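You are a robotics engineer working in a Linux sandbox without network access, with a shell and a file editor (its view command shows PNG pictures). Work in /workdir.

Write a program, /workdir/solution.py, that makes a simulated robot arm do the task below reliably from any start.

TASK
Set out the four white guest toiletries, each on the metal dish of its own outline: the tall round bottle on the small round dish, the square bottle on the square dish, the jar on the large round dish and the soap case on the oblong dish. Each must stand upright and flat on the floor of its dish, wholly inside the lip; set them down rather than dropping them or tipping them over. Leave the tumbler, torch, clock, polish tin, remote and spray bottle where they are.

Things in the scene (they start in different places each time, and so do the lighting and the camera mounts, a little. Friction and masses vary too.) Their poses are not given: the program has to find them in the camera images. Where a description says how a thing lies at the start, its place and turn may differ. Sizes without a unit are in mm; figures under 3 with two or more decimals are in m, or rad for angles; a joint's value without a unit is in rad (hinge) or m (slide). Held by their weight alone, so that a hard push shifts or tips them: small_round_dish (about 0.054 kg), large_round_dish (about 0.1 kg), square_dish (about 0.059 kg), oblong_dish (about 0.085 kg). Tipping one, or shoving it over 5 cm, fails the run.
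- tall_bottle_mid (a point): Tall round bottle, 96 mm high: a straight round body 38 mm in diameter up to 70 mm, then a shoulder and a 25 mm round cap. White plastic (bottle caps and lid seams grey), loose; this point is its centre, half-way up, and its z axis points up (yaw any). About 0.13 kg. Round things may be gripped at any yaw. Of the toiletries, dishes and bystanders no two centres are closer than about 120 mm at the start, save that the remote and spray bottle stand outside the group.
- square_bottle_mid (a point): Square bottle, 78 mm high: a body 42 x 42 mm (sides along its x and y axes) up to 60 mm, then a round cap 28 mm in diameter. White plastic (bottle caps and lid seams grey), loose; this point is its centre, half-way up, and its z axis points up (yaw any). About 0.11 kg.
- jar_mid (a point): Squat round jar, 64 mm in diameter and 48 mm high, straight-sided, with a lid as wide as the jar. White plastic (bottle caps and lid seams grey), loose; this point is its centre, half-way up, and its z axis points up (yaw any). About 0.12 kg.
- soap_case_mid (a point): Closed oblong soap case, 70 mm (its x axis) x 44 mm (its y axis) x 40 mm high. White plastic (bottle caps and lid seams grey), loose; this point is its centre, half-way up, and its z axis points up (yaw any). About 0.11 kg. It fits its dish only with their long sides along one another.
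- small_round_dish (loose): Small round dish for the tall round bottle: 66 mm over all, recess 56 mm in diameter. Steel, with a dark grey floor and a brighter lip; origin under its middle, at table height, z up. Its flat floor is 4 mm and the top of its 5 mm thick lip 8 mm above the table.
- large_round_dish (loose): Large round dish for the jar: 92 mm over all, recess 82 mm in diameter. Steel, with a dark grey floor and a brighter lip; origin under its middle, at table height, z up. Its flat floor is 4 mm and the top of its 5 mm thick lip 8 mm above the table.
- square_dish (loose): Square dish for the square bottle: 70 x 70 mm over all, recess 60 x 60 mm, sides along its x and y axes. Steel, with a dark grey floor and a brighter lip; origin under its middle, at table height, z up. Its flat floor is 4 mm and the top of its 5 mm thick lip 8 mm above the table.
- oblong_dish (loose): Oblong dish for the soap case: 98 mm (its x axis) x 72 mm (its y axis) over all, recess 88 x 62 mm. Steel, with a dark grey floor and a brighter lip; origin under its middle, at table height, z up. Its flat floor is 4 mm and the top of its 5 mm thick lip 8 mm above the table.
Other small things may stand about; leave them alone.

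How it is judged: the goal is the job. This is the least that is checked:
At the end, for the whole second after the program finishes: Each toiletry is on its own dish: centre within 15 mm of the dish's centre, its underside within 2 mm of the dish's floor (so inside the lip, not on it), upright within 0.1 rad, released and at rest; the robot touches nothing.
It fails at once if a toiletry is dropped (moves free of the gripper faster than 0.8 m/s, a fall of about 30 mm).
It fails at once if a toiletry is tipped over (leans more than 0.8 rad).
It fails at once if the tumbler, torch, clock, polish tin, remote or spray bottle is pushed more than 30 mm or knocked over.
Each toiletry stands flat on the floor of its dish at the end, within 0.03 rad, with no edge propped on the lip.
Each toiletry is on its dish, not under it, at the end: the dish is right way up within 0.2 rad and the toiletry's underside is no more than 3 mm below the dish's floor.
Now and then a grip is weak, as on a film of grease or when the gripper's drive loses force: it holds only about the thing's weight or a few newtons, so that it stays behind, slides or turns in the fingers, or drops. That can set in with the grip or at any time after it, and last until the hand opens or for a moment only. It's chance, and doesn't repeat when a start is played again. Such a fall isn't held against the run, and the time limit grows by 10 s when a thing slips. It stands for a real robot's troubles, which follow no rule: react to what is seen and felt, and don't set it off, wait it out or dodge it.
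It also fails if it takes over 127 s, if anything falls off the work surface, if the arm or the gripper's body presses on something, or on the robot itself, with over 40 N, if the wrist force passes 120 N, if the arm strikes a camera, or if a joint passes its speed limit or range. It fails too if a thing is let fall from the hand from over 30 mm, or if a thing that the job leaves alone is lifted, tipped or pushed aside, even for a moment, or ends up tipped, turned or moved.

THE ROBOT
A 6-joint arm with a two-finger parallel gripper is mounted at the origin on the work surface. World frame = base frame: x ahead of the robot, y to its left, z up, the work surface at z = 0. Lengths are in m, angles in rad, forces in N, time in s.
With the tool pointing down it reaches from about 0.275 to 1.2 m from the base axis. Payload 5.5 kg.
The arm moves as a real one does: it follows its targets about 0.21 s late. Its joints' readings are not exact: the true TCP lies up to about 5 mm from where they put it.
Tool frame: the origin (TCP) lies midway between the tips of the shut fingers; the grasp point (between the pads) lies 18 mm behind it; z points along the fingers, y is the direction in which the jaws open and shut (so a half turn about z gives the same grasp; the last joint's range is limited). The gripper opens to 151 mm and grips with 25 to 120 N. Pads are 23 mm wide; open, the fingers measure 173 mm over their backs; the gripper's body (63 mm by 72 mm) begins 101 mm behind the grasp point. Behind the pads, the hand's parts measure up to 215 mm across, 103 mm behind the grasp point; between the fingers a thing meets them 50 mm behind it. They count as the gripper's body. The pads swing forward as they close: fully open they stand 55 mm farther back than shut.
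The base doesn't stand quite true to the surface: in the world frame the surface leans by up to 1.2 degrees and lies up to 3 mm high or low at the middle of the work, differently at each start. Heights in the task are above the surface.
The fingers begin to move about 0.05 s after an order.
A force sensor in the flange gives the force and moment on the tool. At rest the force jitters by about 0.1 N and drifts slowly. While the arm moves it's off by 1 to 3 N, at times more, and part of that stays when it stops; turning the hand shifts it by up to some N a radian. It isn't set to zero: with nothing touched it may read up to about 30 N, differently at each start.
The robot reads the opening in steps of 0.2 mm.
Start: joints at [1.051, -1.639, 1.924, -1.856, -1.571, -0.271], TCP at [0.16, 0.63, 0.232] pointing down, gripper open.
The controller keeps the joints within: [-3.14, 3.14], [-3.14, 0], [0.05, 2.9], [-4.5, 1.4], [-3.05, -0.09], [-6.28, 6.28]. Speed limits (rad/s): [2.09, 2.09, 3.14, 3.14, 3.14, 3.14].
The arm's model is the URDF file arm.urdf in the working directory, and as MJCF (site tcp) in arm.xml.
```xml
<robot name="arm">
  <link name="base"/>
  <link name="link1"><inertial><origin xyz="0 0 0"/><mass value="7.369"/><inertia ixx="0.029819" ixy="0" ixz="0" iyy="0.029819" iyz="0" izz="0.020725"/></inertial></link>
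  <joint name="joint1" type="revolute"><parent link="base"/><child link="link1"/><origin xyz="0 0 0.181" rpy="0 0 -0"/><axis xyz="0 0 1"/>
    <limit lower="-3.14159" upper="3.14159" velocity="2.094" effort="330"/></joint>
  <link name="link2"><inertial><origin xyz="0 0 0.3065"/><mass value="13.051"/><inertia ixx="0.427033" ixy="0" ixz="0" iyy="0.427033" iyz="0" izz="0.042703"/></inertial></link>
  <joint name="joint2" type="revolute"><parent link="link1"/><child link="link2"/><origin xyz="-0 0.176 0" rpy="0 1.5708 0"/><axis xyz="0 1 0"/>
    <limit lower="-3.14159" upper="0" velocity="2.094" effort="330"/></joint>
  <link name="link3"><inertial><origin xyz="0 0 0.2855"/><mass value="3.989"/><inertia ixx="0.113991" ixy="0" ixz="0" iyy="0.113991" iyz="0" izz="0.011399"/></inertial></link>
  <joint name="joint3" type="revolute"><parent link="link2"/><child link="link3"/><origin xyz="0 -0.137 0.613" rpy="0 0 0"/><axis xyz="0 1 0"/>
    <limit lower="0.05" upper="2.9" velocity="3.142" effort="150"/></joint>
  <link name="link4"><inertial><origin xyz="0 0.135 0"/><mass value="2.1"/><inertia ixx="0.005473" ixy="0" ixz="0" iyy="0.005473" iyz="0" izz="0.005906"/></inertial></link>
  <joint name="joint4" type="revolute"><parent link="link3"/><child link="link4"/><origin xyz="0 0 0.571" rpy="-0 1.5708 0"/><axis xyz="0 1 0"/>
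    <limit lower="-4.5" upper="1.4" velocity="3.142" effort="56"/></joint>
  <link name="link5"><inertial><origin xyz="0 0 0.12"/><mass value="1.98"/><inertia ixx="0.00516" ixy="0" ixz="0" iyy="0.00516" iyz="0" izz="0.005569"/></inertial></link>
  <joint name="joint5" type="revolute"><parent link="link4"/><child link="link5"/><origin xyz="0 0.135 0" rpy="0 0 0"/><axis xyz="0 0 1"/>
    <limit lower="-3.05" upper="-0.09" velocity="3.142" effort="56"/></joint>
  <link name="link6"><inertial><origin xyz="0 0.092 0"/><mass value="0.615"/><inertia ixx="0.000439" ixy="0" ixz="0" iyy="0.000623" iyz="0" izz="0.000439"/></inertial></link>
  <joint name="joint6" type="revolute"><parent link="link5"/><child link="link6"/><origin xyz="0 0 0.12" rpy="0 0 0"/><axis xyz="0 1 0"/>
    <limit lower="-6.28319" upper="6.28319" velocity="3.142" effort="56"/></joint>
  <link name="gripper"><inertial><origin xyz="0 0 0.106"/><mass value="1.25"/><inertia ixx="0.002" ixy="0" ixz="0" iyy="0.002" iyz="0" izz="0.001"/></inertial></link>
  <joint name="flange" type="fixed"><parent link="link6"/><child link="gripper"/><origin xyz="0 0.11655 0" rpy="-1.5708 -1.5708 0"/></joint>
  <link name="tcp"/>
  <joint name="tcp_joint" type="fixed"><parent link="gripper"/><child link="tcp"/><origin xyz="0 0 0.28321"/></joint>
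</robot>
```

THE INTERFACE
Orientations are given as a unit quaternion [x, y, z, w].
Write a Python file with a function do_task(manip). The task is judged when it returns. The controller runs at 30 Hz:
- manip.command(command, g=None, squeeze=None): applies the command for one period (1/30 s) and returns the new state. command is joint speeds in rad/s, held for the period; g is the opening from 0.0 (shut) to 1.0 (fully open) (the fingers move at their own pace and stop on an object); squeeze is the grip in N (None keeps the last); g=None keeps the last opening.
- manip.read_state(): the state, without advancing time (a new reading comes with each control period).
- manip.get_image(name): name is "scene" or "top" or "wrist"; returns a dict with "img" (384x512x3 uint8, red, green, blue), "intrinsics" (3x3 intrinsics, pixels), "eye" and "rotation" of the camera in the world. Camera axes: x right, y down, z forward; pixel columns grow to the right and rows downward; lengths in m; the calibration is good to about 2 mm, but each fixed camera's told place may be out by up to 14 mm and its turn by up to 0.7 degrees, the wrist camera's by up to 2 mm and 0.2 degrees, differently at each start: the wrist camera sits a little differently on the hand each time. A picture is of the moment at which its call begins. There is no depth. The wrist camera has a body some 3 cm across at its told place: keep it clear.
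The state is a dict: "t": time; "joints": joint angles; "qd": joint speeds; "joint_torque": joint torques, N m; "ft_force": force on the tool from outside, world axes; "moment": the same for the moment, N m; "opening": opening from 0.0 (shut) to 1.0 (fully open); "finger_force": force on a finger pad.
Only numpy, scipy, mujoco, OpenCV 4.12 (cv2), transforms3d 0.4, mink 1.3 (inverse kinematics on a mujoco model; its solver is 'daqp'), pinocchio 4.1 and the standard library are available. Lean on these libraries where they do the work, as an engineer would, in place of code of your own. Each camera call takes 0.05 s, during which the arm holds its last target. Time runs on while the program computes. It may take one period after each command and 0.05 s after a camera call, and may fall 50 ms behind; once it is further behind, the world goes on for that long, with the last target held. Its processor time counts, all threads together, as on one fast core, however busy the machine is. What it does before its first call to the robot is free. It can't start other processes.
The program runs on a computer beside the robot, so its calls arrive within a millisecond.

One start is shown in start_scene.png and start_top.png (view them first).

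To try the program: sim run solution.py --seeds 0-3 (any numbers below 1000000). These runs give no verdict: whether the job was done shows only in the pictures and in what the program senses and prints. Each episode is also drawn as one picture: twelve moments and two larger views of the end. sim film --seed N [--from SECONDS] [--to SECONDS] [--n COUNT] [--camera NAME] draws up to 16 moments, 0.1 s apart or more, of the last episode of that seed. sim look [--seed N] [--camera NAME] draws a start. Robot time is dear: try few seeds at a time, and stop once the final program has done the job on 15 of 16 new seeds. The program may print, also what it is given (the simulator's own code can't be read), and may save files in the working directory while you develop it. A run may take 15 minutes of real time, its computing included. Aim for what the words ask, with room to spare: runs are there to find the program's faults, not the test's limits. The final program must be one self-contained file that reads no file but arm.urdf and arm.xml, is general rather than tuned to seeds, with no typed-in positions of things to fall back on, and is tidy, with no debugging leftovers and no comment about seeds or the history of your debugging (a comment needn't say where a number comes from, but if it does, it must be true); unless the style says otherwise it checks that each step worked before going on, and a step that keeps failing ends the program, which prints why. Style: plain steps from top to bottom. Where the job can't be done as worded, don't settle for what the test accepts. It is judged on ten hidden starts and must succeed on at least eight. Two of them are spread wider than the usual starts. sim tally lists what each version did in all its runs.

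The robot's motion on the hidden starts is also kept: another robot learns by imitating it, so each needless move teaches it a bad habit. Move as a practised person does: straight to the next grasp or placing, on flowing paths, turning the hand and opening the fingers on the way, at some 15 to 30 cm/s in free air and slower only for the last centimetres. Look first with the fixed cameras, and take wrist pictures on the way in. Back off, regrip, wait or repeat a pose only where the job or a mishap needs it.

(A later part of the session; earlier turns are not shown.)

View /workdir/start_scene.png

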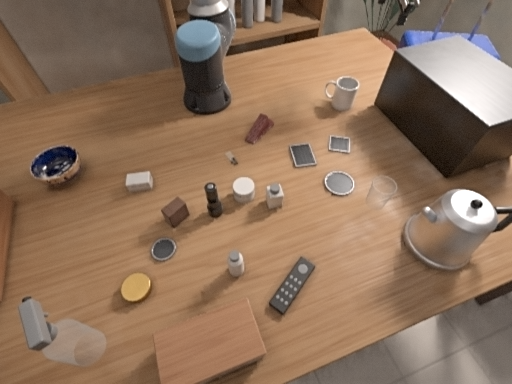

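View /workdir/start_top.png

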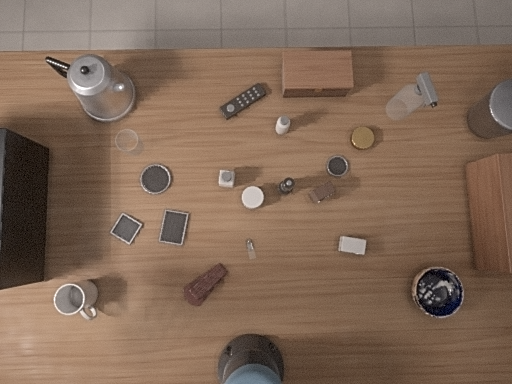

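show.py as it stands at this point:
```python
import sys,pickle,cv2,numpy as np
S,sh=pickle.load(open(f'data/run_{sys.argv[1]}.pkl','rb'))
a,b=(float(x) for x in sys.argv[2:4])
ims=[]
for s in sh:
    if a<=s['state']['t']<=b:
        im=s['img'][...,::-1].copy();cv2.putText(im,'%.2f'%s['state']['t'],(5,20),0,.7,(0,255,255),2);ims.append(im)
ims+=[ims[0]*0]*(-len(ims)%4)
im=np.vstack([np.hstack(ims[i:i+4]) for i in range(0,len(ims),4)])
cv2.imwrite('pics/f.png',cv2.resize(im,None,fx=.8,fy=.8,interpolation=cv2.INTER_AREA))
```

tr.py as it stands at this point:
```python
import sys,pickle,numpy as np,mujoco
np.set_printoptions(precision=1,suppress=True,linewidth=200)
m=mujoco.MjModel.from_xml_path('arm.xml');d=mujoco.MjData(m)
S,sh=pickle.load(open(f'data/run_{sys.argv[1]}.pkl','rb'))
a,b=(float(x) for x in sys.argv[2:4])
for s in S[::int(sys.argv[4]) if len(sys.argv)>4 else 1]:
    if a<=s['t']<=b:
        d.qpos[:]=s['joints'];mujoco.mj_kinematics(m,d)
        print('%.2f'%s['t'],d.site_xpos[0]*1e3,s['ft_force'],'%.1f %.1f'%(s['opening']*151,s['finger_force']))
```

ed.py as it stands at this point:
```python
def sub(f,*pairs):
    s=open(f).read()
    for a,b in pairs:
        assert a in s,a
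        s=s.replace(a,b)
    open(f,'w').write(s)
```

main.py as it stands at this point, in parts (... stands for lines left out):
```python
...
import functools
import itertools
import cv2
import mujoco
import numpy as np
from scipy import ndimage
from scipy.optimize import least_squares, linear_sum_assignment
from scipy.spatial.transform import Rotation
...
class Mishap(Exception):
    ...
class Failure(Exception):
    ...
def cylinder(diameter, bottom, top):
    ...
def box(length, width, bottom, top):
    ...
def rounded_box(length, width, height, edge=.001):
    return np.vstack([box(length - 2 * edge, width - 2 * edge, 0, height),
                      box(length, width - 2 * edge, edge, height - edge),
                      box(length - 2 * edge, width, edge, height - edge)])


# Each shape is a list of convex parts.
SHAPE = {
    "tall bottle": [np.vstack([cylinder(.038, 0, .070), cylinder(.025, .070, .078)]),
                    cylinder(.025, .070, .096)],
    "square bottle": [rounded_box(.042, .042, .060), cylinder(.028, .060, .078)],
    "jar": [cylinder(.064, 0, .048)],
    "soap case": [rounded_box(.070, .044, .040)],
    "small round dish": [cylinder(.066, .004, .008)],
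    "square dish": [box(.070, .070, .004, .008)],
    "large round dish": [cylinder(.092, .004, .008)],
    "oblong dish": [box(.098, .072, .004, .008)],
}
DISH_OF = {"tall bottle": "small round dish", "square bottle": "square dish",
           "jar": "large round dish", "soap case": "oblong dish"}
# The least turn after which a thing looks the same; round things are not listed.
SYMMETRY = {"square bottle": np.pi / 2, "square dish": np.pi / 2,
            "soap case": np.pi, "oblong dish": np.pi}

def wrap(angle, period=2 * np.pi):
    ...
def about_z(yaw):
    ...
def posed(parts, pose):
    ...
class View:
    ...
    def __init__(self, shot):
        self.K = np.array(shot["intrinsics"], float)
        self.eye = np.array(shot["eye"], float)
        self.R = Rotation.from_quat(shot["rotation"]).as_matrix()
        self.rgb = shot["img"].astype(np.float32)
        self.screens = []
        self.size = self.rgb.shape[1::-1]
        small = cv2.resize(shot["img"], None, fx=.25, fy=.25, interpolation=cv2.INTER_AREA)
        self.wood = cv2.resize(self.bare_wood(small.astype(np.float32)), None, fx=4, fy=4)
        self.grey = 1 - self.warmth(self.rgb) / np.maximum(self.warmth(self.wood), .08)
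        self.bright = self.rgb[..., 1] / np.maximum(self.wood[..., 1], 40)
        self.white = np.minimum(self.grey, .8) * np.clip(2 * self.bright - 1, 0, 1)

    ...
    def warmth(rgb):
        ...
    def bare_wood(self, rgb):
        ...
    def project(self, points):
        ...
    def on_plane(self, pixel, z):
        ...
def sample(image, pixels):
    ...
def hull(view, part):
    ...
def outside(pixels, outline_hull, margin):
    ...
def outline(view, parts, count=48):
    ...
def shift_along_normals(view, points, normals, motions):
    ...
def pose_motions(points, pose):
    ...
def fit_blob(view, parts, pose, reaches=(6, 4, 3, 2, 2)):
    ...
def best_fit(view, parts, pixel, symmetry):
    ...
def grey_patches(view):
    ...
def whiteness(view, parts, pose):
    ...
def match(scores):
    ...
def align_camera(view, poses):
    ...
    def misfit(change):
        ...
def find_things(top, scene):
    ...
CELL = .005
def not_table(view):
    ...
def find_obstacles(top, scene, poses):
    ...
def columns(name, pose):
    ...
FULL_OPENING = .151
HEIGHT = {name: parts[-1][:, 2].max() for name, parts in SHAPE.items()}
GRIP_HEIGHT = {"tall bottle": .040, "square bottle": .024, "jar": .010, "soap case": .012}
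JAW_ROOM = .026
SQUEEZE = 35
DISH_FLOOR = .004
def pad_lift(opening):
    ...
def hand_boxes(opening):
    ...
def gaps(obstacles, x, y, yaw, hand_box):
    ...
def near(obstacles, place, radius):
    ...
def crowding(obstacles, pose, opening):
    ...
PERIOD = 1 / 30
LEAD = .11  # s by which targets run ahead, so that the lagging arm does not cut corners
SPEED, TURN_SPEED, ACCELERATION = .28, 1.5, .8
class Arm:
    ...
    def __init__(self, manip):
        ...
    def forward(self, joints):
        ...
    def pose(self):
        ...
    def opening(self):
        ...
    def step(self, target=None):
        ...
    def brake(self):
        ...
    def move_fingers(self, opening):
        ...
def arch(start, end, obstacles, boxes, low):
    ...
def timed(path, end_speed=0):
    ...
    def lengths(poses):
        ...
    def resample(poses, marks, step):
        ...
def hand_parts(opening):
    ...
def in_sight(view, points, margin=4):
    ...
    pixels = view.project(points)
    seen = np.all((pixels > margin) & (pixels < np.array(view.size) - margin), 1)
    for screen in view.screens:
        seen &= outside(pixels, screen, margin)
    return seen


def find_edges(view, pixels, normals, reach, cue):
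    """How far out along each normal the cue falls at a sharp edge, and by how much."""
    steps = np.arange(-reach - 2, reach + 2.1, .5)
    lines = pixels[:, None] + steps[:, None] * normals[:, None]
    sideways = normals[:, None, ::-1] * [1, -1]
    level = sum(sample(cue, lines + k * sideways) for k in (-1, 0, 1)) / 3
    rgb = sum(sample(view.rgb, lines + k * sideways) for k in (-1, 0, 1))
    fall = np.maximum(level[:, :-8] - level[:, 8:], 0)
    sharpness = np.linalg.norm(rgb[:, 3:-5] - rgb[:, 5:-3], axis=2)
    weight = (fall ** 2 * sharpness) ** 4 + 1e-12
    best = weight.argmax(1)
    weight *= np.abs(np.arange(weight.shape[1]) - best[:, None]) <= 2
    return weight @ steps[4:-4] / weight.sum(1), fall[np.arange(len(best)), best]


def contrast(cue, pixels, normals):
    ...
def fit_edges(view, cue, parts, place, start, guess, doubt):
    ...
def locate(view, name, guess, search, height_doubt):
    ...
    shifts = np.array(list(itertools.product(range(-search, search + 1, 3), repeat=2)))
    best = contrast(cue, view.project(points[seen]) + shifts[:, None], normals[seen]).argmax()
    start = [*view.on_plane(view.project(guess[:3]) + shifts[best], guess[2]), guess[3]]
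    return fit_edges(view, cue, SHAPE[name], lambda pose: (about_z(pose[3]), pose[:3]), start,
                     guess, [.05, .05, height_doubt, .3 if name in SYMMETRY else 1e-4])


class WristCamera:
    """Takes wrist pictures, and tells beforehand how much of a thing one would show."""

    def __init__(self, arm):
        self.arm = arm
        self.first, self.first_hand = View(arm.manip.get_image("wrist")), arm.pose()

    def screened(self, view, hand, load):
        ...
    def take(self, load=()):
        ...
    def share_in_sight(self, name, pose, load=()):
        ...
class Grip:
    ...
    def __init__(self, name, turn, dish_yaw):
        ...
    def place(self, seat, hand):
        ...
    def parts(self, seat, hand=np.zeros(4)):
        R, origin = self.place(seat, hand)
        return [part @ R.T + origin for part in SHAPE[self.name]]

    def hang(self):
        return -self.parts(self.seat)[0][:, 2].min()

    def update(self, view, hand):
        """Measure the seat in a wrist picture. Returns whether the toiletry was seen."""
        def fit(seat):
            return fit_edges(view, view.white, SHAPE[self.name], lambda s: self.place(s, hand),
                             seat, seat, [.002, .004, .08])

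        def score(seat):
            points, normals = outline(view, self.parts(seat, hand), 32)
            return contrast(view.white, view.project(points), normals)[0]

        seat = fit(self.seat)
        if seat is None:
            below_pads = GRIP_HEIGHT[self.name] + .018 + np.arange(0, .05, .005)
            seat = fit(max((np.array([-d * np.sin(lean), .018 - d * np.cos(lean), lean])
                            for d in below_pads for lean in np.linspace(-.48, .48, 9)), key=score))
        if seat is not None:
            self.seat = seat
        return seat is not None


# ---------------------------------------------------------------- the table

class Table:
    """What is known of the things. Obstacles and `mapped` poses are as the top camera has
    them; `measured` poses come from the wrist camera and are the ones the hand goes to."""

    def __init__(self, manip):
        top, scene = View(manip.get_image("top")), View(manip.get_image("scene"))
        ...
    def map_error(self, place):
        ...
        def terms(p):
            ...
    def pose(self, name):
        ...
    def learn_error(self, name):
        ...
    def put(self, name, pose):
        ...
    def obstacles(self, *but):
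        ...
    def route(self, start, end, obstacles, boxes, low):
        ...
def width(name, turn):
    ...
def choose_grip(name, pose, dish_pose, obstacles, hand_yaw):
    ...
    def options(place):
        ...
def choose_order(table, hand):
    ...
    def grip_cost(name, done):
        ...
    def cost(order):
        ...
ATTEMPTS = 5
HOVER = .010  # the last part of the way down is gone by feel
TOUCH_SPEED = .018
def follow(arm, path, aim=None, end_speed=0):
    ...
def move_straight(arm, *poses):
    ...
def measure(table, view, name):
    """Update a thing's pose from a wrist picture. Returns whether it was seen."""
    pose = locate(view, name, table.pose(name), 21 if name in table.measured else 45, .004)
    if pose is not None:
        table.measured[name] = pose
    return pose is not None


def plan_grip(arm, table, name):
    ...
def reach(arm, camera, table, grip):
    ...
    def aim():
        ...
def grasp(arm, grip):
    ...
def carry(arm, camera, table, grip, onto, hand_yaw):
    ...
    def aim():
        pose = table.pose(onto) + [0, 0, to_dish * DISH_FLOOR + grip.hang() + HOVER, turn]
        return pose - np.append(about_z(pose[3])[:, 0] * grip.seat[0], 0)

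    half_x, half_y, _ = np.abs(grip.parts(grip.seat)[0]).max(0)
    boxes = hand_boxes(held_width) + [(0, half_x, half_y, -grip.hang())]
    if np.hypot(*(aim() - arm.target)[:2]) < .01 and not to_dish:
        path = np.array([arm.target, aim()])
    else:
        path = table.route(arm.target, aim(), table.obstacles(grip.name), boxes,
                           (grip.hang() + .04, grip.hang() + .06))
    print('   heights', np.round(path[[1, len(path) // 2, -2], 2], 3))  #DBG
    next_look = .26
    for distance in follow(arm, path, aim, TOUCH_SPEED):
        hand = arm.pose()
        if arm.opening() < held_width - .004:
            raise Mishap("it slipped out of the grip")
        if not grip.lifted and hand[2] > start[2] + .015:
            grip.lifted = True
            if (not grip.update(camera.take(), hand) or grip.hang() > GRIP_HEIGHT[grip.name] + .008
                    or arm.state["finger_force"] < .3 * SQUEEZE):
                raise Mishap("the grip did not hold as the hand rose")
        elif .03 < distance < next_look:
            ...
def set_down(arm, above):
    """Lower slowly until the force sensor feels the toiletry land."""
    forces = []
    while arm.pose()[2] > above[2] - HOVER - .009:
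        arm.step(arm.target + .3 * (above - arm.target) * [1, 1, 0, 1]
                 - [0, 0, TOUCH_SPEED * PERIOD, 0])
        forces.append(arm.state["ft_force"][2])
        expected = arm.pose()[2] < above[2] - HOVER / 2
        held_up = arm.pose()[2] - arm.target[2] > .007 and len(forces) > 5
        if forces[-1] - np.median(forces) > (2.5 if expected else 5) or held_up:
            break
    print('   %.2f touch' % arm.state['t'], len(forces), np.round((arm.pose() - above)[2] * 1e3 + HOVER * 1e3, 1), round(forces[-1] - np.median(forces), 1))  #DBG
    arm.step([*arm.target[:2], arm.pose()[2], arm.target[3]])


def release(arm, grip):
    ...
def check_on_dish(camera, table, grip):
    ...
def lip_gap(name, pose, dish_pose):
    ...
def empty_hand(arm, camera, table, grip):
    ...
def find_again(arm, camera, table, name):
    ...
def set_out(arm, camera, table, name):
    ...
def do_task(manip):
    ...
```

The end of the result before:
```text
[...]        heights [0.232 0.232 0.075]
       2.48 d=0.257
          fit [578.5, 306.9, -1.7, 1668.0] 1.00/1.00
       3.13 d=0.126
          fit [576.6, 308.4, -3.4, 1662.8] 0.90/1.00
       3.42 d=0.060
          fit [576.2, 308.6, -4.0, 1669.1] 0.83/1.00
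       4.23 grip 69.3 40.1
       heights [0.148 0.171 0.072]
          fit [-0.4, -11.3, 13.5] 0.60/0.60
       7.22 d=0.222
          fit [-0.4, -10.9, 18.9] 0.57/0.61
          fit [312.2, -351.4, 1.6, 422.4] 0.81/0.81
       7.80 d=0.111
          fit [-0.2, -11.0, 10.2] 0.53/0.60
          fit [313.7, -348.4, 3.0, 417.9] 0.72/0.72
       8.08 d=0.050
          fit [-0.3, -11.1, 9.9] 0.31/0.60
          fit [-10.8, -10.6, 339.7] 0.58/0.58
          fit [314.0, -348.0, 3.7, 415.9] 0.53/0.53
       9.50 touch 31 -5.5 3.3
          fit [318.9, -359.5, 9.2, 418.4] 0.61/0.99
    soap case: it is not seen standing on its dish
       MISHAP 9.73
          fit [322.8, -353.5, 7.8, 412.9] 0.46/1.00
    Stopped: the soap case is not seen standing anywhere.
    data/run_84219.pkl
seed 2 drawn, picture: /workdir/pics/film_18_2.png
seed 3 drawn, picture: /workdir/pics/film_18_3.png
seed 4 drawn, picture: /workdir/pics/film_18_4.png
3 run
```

```bash
cd /workdir; python show.py 84219 3 16; python tr.py 84219 7.6 9.8
```

View /workdir/pics/f.png

```text
7.60 [ 339.1 -282.3  163.3] [-0.5  6.1 -0.2] 69.7 18.9
7.63 [ 336.1 -291.   160. ] [-1.9  6.4 -1.4] 69.7 18.9
7.67 [ 333.3 -299.3  156.1] [-0.4  6.5 -1.6] 69.7 18.9
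7.70 [ 330.5 -307.2  151.6] [ 0.5  5.8 -1. ] 69.7 18.9
7.73 [ 327.8 -314.5  146.4] [-0.9  4.3 -1. ] 69.7 18.9
7.77 [ 325.3 -321.2  140.6] [-0.2  3.5 -0.9] 69.7 18.9
7.80 [ 323.  -327.3  134.2] [ 0.6  4.3 -2.5] 69.7 18.9
7.88 [ 318.1 -339.6  117. ] [ 2.4  4.4 -3.4] 69.7 18.9
7.92 [ 316.6 -342.9  110.8] [-0.7  6.9 -2.9] 69.7 18.9
7.95 [ 315.4 -345.7  104.8] [-1.5  7.2 -2.3] 69.7 18.9
7.98 [ 314.5 -348.    98.6] [-1.2  6.1 -2. ] 69.7 18.9
8.02 [ 314.  -349.6   92. ] [-2.1  4.7 -0.9] 69.7 18.9
8.05 [ 313.6 -350.6   85. ] [-0.5  4.2 -2. ] 69.7 18.9
8.08 [ 313.4 -351.    78. ] [-1.2  4.2 -4. ] 69.7 18.9
8.17 [ 313.2 -350.6   62.2] [-0.4  4.2 -4.5] 69.7 18.9
8.20 [ 313.3 -350.3   57.2] [-0.2  5.7 -4.5] 69.7 18.9
8.23 [ 313.4 -350.2   53. ] [ 0.2  6.4 -2.9] 69.7 18.9
8.27 [ 313.7 -350.4   49.4] [-0.7  6.6 -2.6] 69.7 18.9
8.30 [ 314.  -350.8   46. ] [-0.9  7.2 -2.4] 69.7 18.9
8.33 [ 314.4 -351.3   43. ] [-1.1  7.5 -3.6] 69.7 18.9
8.37 [ 314.8 -351.9   40.4] [-0.8  6.5 -3.7] 69.7 18.9
8.40 [ 315.3 -352.6   38.3] [-1.   6.3 -4. ] 69.7 18.9
8.43 [ 315.7 -353.2   36.7] [-0.9  6.2 -3.8] 69.7 18.9
8.47 [ 316.1 -353.8   35.6] [-1.5  6.5 -3.6] 69.7 18.9
8.50 [ 316.4 -354.4   35. ] [-1.5  6.  -3.6] 69.7 18.9
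8.53 [ 316.8 -355.    34.7] [-1.   5.7 -3.3] 69.7 18.9
8.57 [ 317.1 -355.6   34.6] [-0.8  5.6 -3.4] 69.7 18.9
8.60 [ 317.3 -356.    34.4] [-0.6  5.1 -3.3] 69.7 18.9
8.63 [ 317.5 -356.4   34.1] [-0.7  4.8 -2.9] 69.7 18.8
8.67 [ 317.7 -356.7   33.8] [-0.1  5.2 -2.7] 69.7 18.8
8.70 [ 317.8 -357.    33.4] [-0.2  5.4 -2.9] 69.7 18.9
8.73 [ 318.  -357.2   33. ] [-0.4  5.3 -3. ] 69.7 18.9
8.77 [ 318.  -357.3   32.6] [-0.5  5.5 -3. ] 69.7 18.8
8.80 [ 318.1 -357.4   32.1] [-0.2  5.4 -2.5] 69.7 18.9
8.83 [ 318.2 -357.5   31.5] [-0.9  5.1 -2.8] 69.7 18.9
8.87 [ 318.2 -357.6   31. ] [-0.7  5.1 -2.7] 69.7 18.9
8.90 [ 318.2 -357.7   30.4] [-0.2  5.6 -2.1] 69.7 18.9
8.93 [ 318.3 -357.7   29.9] [-0.5  5.2 -2.3] 69.7 18.9
8.97 [ 318.3 -357.7   29.3] [ 0.   5.1 -2.4] 69.7 18.9
9.00 [ 318.3 -357.8   28.7] [-0.3  5.3 -3. ] 69.7 18.9
9.03 [ 318.3 -357.8   28.1] [-0.3  5.4 -2.6] 69.7 18.9
9.07 [ 318.3 -357.8   27.5] [-0.6  5.4 -2.4] 69.7 18.9
9.10 [ 318.3 -357.8   26.9] [-0.3  5.4 -1.8] 69.7 18.9
9.13 [ 318.3 -357.8   26.4] [-0.2  5.7 -1.8] 69.7 18.9
9.17 [ 318.3 -357.8   25.8] [-1.   5.8 -1.3] 69.7 18.9
9.20 [ 318.3 -357.8   25.2] [-1.   6.3 -1.7] 69.7 18.9
9.23 [ 318.3 -357.8   24.6] [-0.1  5.8 -1.7] 69.7 18.9
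9.27 [ 318.3 -357.8   24. ] [-0.4  5.4 -2.3] 69.7 18.9
9.30 [ 318.3 -357.8   23.4] [-0.8  5.5 -2.5] 69.7 18.9
9.33 [ 318.3 -357.8   22.8] [-0.5  5.7 -2.1] 69.7 18.9
9.37 [ 318.3 -357.8   22.2] [-1.   5.9 -1.2] 69.7 18.9
9.40 [ 318.3 -357.9   21.6] [-1.1  6.1 -1.5] 69.7 18.8
9.43 [ 318.3 -357.9   21. ] [-1.4  6.5 -1.4] 69.7 18.7
9.47 [ 318.4 -357.9   20.4] [-0.5  5.8 -1. ] 69.7 18.7
9.50 [ 318.4 -357.9   19.8] [-0.5  5.7  0.8] 69.7 18.9
9.53 [ 318.4 -358.    19.3] [-0.3  5.9  1.5] 69.7 18.9
9.57 [ 318.4 -358.    18.8] [-0.3  5.   0.3] 69.7 18.9
9.60 [ 318.4 -358.    18.7] [-0.6  5.3 -1.3] 71.1 0.0
9.63 [ 318.4 -357.9   18.7] [-0.3  5.6 -1. ] 76.0 0.0
9.67 [ 318.3 -357.9   18.8] [ 0.   5.5 -0.6] 81.3 0.0
9.70 [ 318.4 -357.9   19. ] [-0.4  5.3 -0.7] 86.8 0.0
9.73 [ 318.4 -357.9   19.2] [-0.5  5.1 -1. ] 92.1 0.0
```

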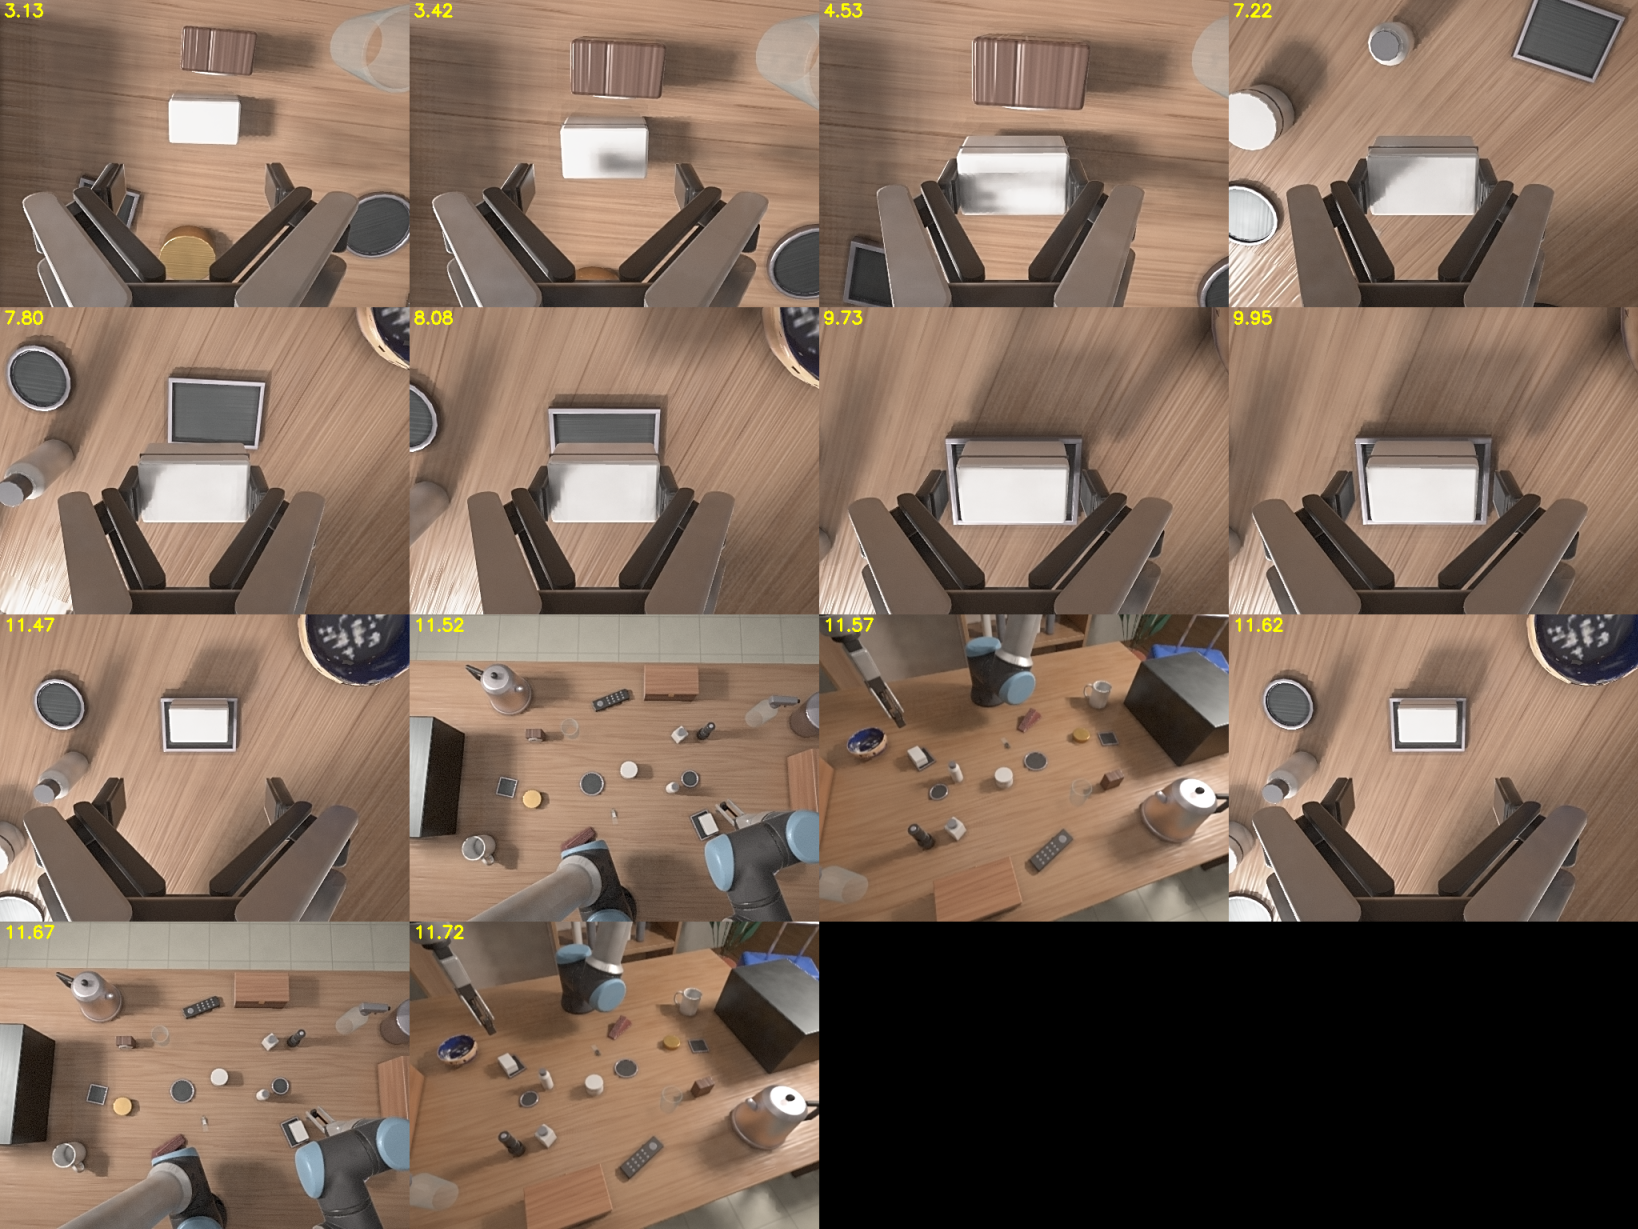

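```bash
cd /workdir; python tr.py 84219 4.1 7.6 4; python - <<'E'
from ed import sub
s=open('main.py').read()
a=s.index('def find_edges');b=s.index('class WristCamera')
s=s[:a]+'''def edges(view, name, R, origin, count):
    """A thing's outline with its normals, and for a toiletry the rim of its top as well.

    The third result tells which points are on the outline."""
    points, normals = outline(view, [part @ R.T + origin for part in SHAPE[name]], count)
    outer = np.ones(len(points), bool)
    if name in DISH_OF:
        top = SHAPE[name][-1]
        rim, rim_normals = outline(view, [top[top[:, 2] > HEIGHT[name] - .0015] @ R.T + origin],
                                   count // 2)
        points, normals = np.vstack([points, rim]), np.vstack([normals, rim_normals])
        outer = np.append(outer, np.zeros(len(rim), bool))
    return points, normals, outer


def edge_strength(view, name, inner, outer):
    """Whether the picture turns from grey to wood between two pixels. A toiletry's shaded
    sides take on the wood's colour, so there a step in brightness counts too."""
    strength = np.clip((sample(view.grey, inner) - sample(view.grey, outer)) / .4, 0, 1)
    if name in DISH_OF:
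        step = sample(view.light, inner) - sample(view.light, outer)
        strength += np.clip(np.maximum(step, -.7 * step) / .4, 0, .8)
    return strength


def find_edges(view, name, pixels, normals, reach):
    """How far out along each normal the clearest edge close by is, and its strength."""
    steps = np.arange(-reach, reach + .1, .5)
    normals = normals[:, None]
    lines = pixels[:, None] + steps[:, None] * normals
    strength = edge_strength(view, name, lines - 1.5 * normals, lines + 1.5 * normals)
    sharpness = np.linalg.norm(sample(view.rgb, lines - normals / 2)
                               - sample(view.rgb, lines + normals / 2), axis=2)
    weight = (strength ** 2 * sharpness * np.exp(-(steps / (reach + 1)) ** 2)) ** 4 + 1e-12
    best = weight.argmax(1)
    weight *= np.abs(steps - steps[best, None]) <= 1
    return weight @ steps / weight.sum(1), strength[np.arange(len(best)), best]


def overlap(view, name, pixels, normals):
    """A rough score for each row of pixels as the place of a thing's edges."""
    inner, outer = pixels - 3 * normals, pixels + 3 * normals
    return np.mean(edge_strength(view, name, inner, outer)
                   + np.clip(sample(view.grey, inner), 0, .5), -1)


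def fit_edges(view, name, place, start, guess, doubt):
    """Adjust the values for which place(values) lays a thing's edges on the picture's.

    Returns the values and the share of the edges in sight that were found."""
    values, stiffness = np.array(start, float), np.array(doubt) ** -2.
    for reach in (6, 4, 3, 2.5, 2.5):
        R, origin = place(values)
        points, normals, _ = edges(view, name, R, origin, 72)
        offset, strength = find_edges(view, name, view.project(points), normals, reach)
        seen = in_sight(view, points)
        nudged = [place(values + 1e-4 * unit) for unit in np.eye(len(values))]
        motions = [((points - origin) @ R @ R2.T + origin2 - points) / 1e-4 for R2, origin2 in nudged]
        J = shift_along_normals(view, points, normals, motions)
        weight = .2 * seen * np.minimum(strength, 1) ** 2 / (1 + (3 * offset / reach) ** 2)
        values = values + np.linalg.solve(J.T * weight @ J + np.diag(stiffness),
                                          J.T * weight @ offset + stiffness * (guess - values))
    found = np.mean(seen & (strength > .3) & (np.abs(offset) < 1.5)) / max(seen.mean(), .35)
    print('      fit', np.round(values * 1e3, 1).tolist(), '%.2f of %.2f' % (found, seen.mean()))  #DBG
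    return values, found


def locate(view, name, guess, search, height_doubt):
    """The pose of a standing thing within `search` pixels of a guess, or None."""
    points, normals, _ = edges(view, name, about_z(guess[3]), guess[:3], 32)
    seen = in_sight(view, points)
    if seen.mean() < .25:
        return None
    shifts = np.array(list(itertools.product(range(-search, search + 1, 3), repeat=2)))
    best = overlap(view, name, view.project(points[seen]) + shifts[:, None], normals[seen]).argmax()
    start = [*view.on_plane(view.project(guess[:3]) + shifts[best], guess[2]), guess[3]]
    pose, found = fit_edges(view, name, lambda pose: (about_z(pose[3]), pose[:3]), start, guess,
                            [.05, .05, height_doubt, .3 if name in SYMMETRY else 1e-4])
    return pose if found > GOOD_FIT else None


'''.replace('''top as well.

    The third result tells which points are on the outline."""''','top as well."""').replace('''    outer = np.ones(len(points), bool)
''','').replace('''        outer = np.append(outer, np.zeros(len(rim), bool))
''','').replace('normals, outer\n','normals\n').replace('normals, _ = edges','normals = edges')+s[b:]
a=s.index('    def update(self, view');b=s.index('# ---------------------------------------------------------------- the table')
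s=s[:a]+'''    def update(self, view, hand):
        """See whether the toiletry has slid or turned. Returns whether it was seen at all."""
        def fit(seat):
            return fit_edges(view, self.name, lambda s: self.place(s, hand), seat, seat,
                             [.003, .004, .08])

        def score(seat):
            points, normals = edges(view, self.name, *self.place(seat, hand), 32)
            return overlap(view, self.name, view.project(points)[None], normals)[0]

        seat, found = fit(self.seat)
        if found < GOOD_FIT:
            below_pads = GRIP_HEIGHT[self.name] + .018 + np.arange(0, .05, .005)
            seats = [np.array([-d * np.sin(lean), .018 - d * np.cos(lean), lean])
                     for d in below_pads for lean in np.linspace(-.45, .45, 7)]
            seat, found = fit(max(seats, key=score))
            found -= .1
        if found > GOOD_FIT and np.any(np.abs(seat - self.seat) > [.003, .004, .1]):
            self.seat = seat
        return found > GOOD_FIT


'''+s[b:]
open('main.py','w').write(s)
sub('main.py',('        self.white = np.minimum(self.grey, .8) * np.clip(2 * self.bright - 1, 0, 1)\n','        self.light = np.log(self.rgb[..., 1] + 10)\n'),
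('wrist camera\n\ndef','wrist camera\n\nGOOD_FIT = .65\n\n\ndef'),
('else 45, .004)','else 45, .005)'),('HOVER - .009','HOVER - .012'),('elif .03 < distance','elif grip.lifted and .03 < distance'))
E
cat > t6.py <<'E'
import sys,glob,pickle,io,contextlib
exec(open('main.py').read())
ims=[]
for f in sys.argv[1:]:
    S,sh=pickle.load(open(f'data/run_{f}.pkl','rb'));W=[s for s in sh if s['name']=='wrist']
    class M:
        read_state=lambda s:S[0]
        def get_image(s,n): return cur
    cur=W[0];arm=Arm(M());cam=WristCamera(arm);g=None
    for cur in W:
        arm.state=cur['state'];w=arm.opening()*1e3;h=arm.pose()
        if arm.state['finger_force']>5:
            _,n,t=min((abs(w-a),n,t) for a,n,t in((36.5,'tall bottle',0),(41.3,'square bottle',0),(63,'jar',0),(43.1,'soap case',0),(69.3,'soap case',np.pi/2)))
            g=Grip(n,t,0);print(f,'%.2f %-14s held'%(arm.state['t'],n),end='');g.update(cam.take(),h)
        elif g:
            if h[2]<.06: print(f,'%.2f %-14s down'%(arm.state['t'],n),np.round(h*1e3,1),end='');locate(cam.take(),n,h-[0,0,GRIP_HEIGHT[n],g.turn],24,.002)
            g=None
E
python t6.py 84219 73101 40234 652 87444
```

```text
4.20 [576.6 308.6   8.3] [-5.2  3.9  3.9] 69.3 40.2
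4.33 [576.3 308.6   8.6] [-4.9  4.3 -4. ] 69.3 39.5
4.47 [575.8 308.4  16.5] [-5.7  4.6 -4.8] 69.5 23.1
4.65 [576.5 308.6  46.9] [-3.4  4.3 -3.1] 69.7 18.8
4.78 [576.6 308.5  76.8] [-5.1  2.7 -1.8] 69.7 18.9
4.92 [577.4 308.5 111.9] [-4.5  5.7 -1.4] 69.7 18.8
5.05 [576.6 306.8 138.4] [-4.4  6.4 -2.7] 69.7 18.9
5.18 [572.1 296.1 155. ] [-3.9  6.3 -2. ] 69.7 18.9
5.32 [562.  271.4 163.8] [-4.3  5.4 -2. ] 69.7 18.9
5.45 [549.2 239.8 168.2] [-5.2  3.9 -4.1] 69.7 18.9
5.58 [535.9 207.3 169.8] [-3.4  6.4 -2. ] 69.7 18.9
5.72 [522.5 174.9 170. ] [-4.1  4.4 -0.9] 69.7 18.9
5.85 [509.1 142.5 170.1] [-5.4  4.7 -3.3] 69.7 18.9
5.98 [495.8 110.2 170.1] [-3.7  4.7 -3.4] 69.7 18.9
6.12 [482.5  77.9 170.2] [-4.2  5.5 -4. ] 69.7 18.9
6.25 [469.1  45.6 170.2] [-4.2  5.9 -2.4] 69.7 18.9
6.38 [455.9  13.4 170.3] [-2.2  5.1 -3.2] 69.7 18.9
6.52 [442.5 -18.9 170.3] [-2.7  6.9 -2.5] 69.7 18.9
6.65 [429.3 -51.1 170.3] [-2.6  5.6 -2.7] 69.7 18.9
6.78 [416.  -83.3 170.3] [-3.   6.  -4.5] 69.7 18.9
6.92 [ 402.7 -115.5  170.4] [-2.   7.3 -1.7] 69.7 18.9
7.05 [ 389.4 -147.6  170.5] [-1.5  6.3 -2.3] 69.7 18.9
7.18 [ 376.1 -179.8  170.5] [-0.8  5.7 -2.9] 69.7 18.9
7.37 [ 359.2 -220.6  170.7] [-0.9  7.  -3. ] 69.7 18.9
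7.50 [ 348.1 -254.2  169.3] [-2.3  5.9 -1.1] 69.7 18.9
84219 4.53 soap case      held      fit [-0.4, -10.8, 28.2] 0.98 of 0.58
84219 7.22 soap case      held      fit [-0.5, -10.9, 25.8] 0.94 of 0.58
84219 7.80 soap case      held      fit [-0.4, -13.1, -39.6] 0.92 of 0.56
84219 8.08 soap case      held      fit [-0.7, -13.7, -41.8] 0.92 of 0.58
84219 9.73 soap case      down [  318.4  -357.9    19.2 -1154.9]      fit [318.0, -356.6, 8.3, -2704.3] 0.66 of 0.97
73101 3.91 soap case      held      fit [-0.6, -13.8, -7.4] 0.98 of 0.57
73101 5.26 soap case      held      fit [-0.7, -13.8, -10.0] 0.95 of 0.57
73101 5.84 soap case      held      fit [-0.7, -14.2, -9.9] 0.94 of 0.58
73101 6.12 soap case      held      fit [-0.9, -14.9, -11.6] 0.95 of 0.58
73101 7.61 soap case      down [ 419.  -168.    10.   338.6]      fit [419.0, -168.3, -1.9, -1244.0] 0.96 of 1.00
73101 10.47 square bottle  held      fit [0.8, -24.5, -21.4] 0.94 of 0.69
73101 10.76 square bottle  held      fit [0.5, -25.0, -21.7] 0.94 of 0.69
73101 11.51 square bottle  held      fit [0.7, -24.6, -24.2] 0.95 of 0.69
73101 11.69 square bottle  held      fit [0.9, -23.9, -20.2] 0.96 of 0.69
73101 13.04 square bottle  down [ 675.6   35.9   30.  -751.3]      fit [674.8, 35.0, 6.7, -746.2] 0.93 of 0.99
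73101 15.99 tall bottle    held      fit [-0.4, -41.6, -8.3] 0.81 of 0.73
73101 18.01 tall bottle    held      fit [-0.4, -43.0, -13.0] 0.77 of 0.74
73101 18.46 tall bottle    held      fit [-0.8, -43.4, -10.9] 0.75 of 0.74
73101 18.71 tall bottle    held      fit [-0.4, -42.0, -7.2] 0.82 of 0.74
73101 20.16 tall bottle    down [  323.8  -325.5    35.6 -1536.7]      fit [323.3, -326.1, -4.2, -1536.7] 0.82 of 1.00
73101 23.26 jar            held      fit [0.3, -10.6, -10.5] 0.95 of 0.56
73101 23.57 jar            held      fit [0.0, -10.8, -8.0] 0.75 of 0.56
73101 24.16 jar            held      fit [0.5, -10.0, -5.3] 0.90 of 0.56
73101 24.41 jar            held      fit [0.4, -10.1, -4.0] 0.93 of 0.56
73101 25.73 jar            down [  447.3  -347.2     8.9 -1013.1]      fit [447.6, -348.4, -0.5, -1013.1] 0.92 of 1.00
40234 3.75 square bottle  held      fit [-0.3, -23.6, -9.6] 0.79 of 0.69
40234 4.03 square bottle  held      fit [-0.0, -22.9, -12.2] 0.69 of 0.69
40234 4.95 square bottle  held      fit [-0.4, -24.0, -13.7] 0.75 of 0.69
40234 6.43 square bottle  down [ 397.6  249.3   27.4 2146.3]      fit [399.4, 249.7, 5.9, 2139.6] 0.95 of 0.97
40234 9.62 soap case      held      fit [-1.6, -11.4, 87.2] 0.75 of 0.52
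40234 12.40 soap case      held      fit [-1.3, -10.9, 85.0] 0.84 of 0.52
40234 12.62 soap case      held      fit [-1.4, -11.4, 83.3] 0.79 of 0.53
40234 14.37 soap case      down [ 366.7 -415.     6.4 1139.7]      fit [367.7, -416.9, -4.4, 1141.7] 0.91 of 0.91
40234 16.92 jar            held      fit [-1.1, -10.6, 21.4] 0.81 of 0.57
40234 17.70 jar            held      fit [-1.1, -10.8, 26.0] 0.82 of 0.57
40234 17.95 jar            held      fit [-1.1, -10.6, 29.1] 0.80 of 0.56
40234 19.37 jar            down [ 539.2 -446.3    7.7 1139.7]      fit [540.2, -447.9, -1.9, 1139.7] 0.92 of 0.92
40234 22.52 tall bottle    held      fit [-0.8, -42.0, -11.3] 0.88 of 0.73
40234 23.83 tall bottle    held      fit [-0.9, -42.1, -10.1] 0.81 of 0.73
40234 24.32 tall bottle    held      fit [-0.8, -41.9, -10.1] 0.86 of 0.73
40234 24.60 tall bottle    held      fit [-0.8, -41.9, -10.4] 0.80 of 0.73
40234 25.85 tall bottle    down [535.2 278.6  48.4 616.1]      fit [536.7, 277.8, 9.6, 616.1] 0.99 of 1.00
652 4.33 jar            held      fit [1.0, -8.1, -14.9] 0.80 of 0.56
652 5.14 jar            held      fit [0.3, -9.0, -10.2] 0.85 of 0.56
652 5.49 jar            held      fit [0.7, -8.6, -9.7] 0.83 of 0.56
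652 5.78 jar            held      fit [0.7, -8.5, -12.1] 0.83 of 0.56
652 10.68 square bottle  held      fit [0.9, -21.8, -7.5] 0.63 of 0.69
      fit [0.9, -21.8, -7.5] 0.63 of 0.69
652 12.76 square bottle  held      fit [0.9, -22.0, -11.3] 0.60 of 0.69
      fit [0.9, -22.0, -11.3] 0.60 of 0.69
652 13.28 square bottle  held      fit [0.9, -22.1, -12.0] 0.65 of 0.69
652 13.56 square bottle  held      fit [0.8, -22.3, -12.1] 0.65 of 0.69
652 18.36 soap case      held      fit [0.1, -10.2, 6.9] 0.86 of 0.52
652 19.21 soap case      held      fit [0.4, -10.0, 2.4] 0.82 of 0.52
652 19.46 soap case      held      fit [0.3, -10.1, 3.5] 0.86 of 0.52
652 19.84 soap case      held      fit [0.6, -9.7, 0.1] 0.79 of 0.52
652 23.77 tall bottle    held      fit [-0.7, -36.6, 18.8] 0.62 of 0.74
      fit [-0.7, -36.6, 18.8] 0.62 of 0.74
652 25.46 tall bottle    held      fit [-0.7, -37.0, 17.7] 0.64 of 0.73
      fit [-0.7, -37.0, 17.7] 0.64 of 0.73
652 26.01 tall bottle    held      fit [0.2, -36.6, 12.8] 0.68 of 0.73
652 26.32 tall bottle    held      fit [-0.4, -36.5, 19.4] 0.73 of 0.73
87444 5.69 jar            held      fit [0.5, -8.0, 21.4] 0.90 of 0.56
87444 6.91 jar            held      fit [0.5, -8.5, 20.2] 0.85 of 0.56
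87444 7.42 jar            held      fit [0.5, -8.8, 18.5] 0.80 of 0.56
87444 7.71 jar            held      fit [0.4, -8.5, 21.4] 0.87 of 0.56
87444 11.97 tall bottle    held      fit [0.6, -39.7, -6.0] 0.85 of 0.74
87444 14.46 tall bottle    held      fit [0.2, -40.9, -8.0] 0.80 of 0.74
87444 14.94 tall bottle    held      fit [0.3, -40.8, -8.3] 0.84 of 0.74
87444 15.26 tall bottle    held      fit [0.3, -41.0, -9.3] 0.79 of 0.74
87444 20.32 soap case      held      fit [-0.0, -10.3, 19.2] 0.94 of 0.58
87444 23.07 soap case      held      fit [-0.1, -13.0, -48.0] 0.92 of 0.58
87444 23.59 soap case      held      fit [-0.1, -12.8, -45.0] 0.94 of 0.58
87444 23.88 soap case      held      fit [-0.1, -12.7, -38.8] 0.95 of 0.57
87444 29.44 square bottle  held      fit [-0.6, -24.4, -9.4] 0.77 of 0.69
87444 32.62 square bottle  held      fit [-0.5, -24.0, -5.6] 0.84 of 0.69
87444 33.17 square bottle  held      fit [-0.6, -24.1, -6.8] 0.82 of 0.69
87444 33.46 square bottle  held      fit [-0.3, -23.3, -3.7] 0.78 of 0.69
```

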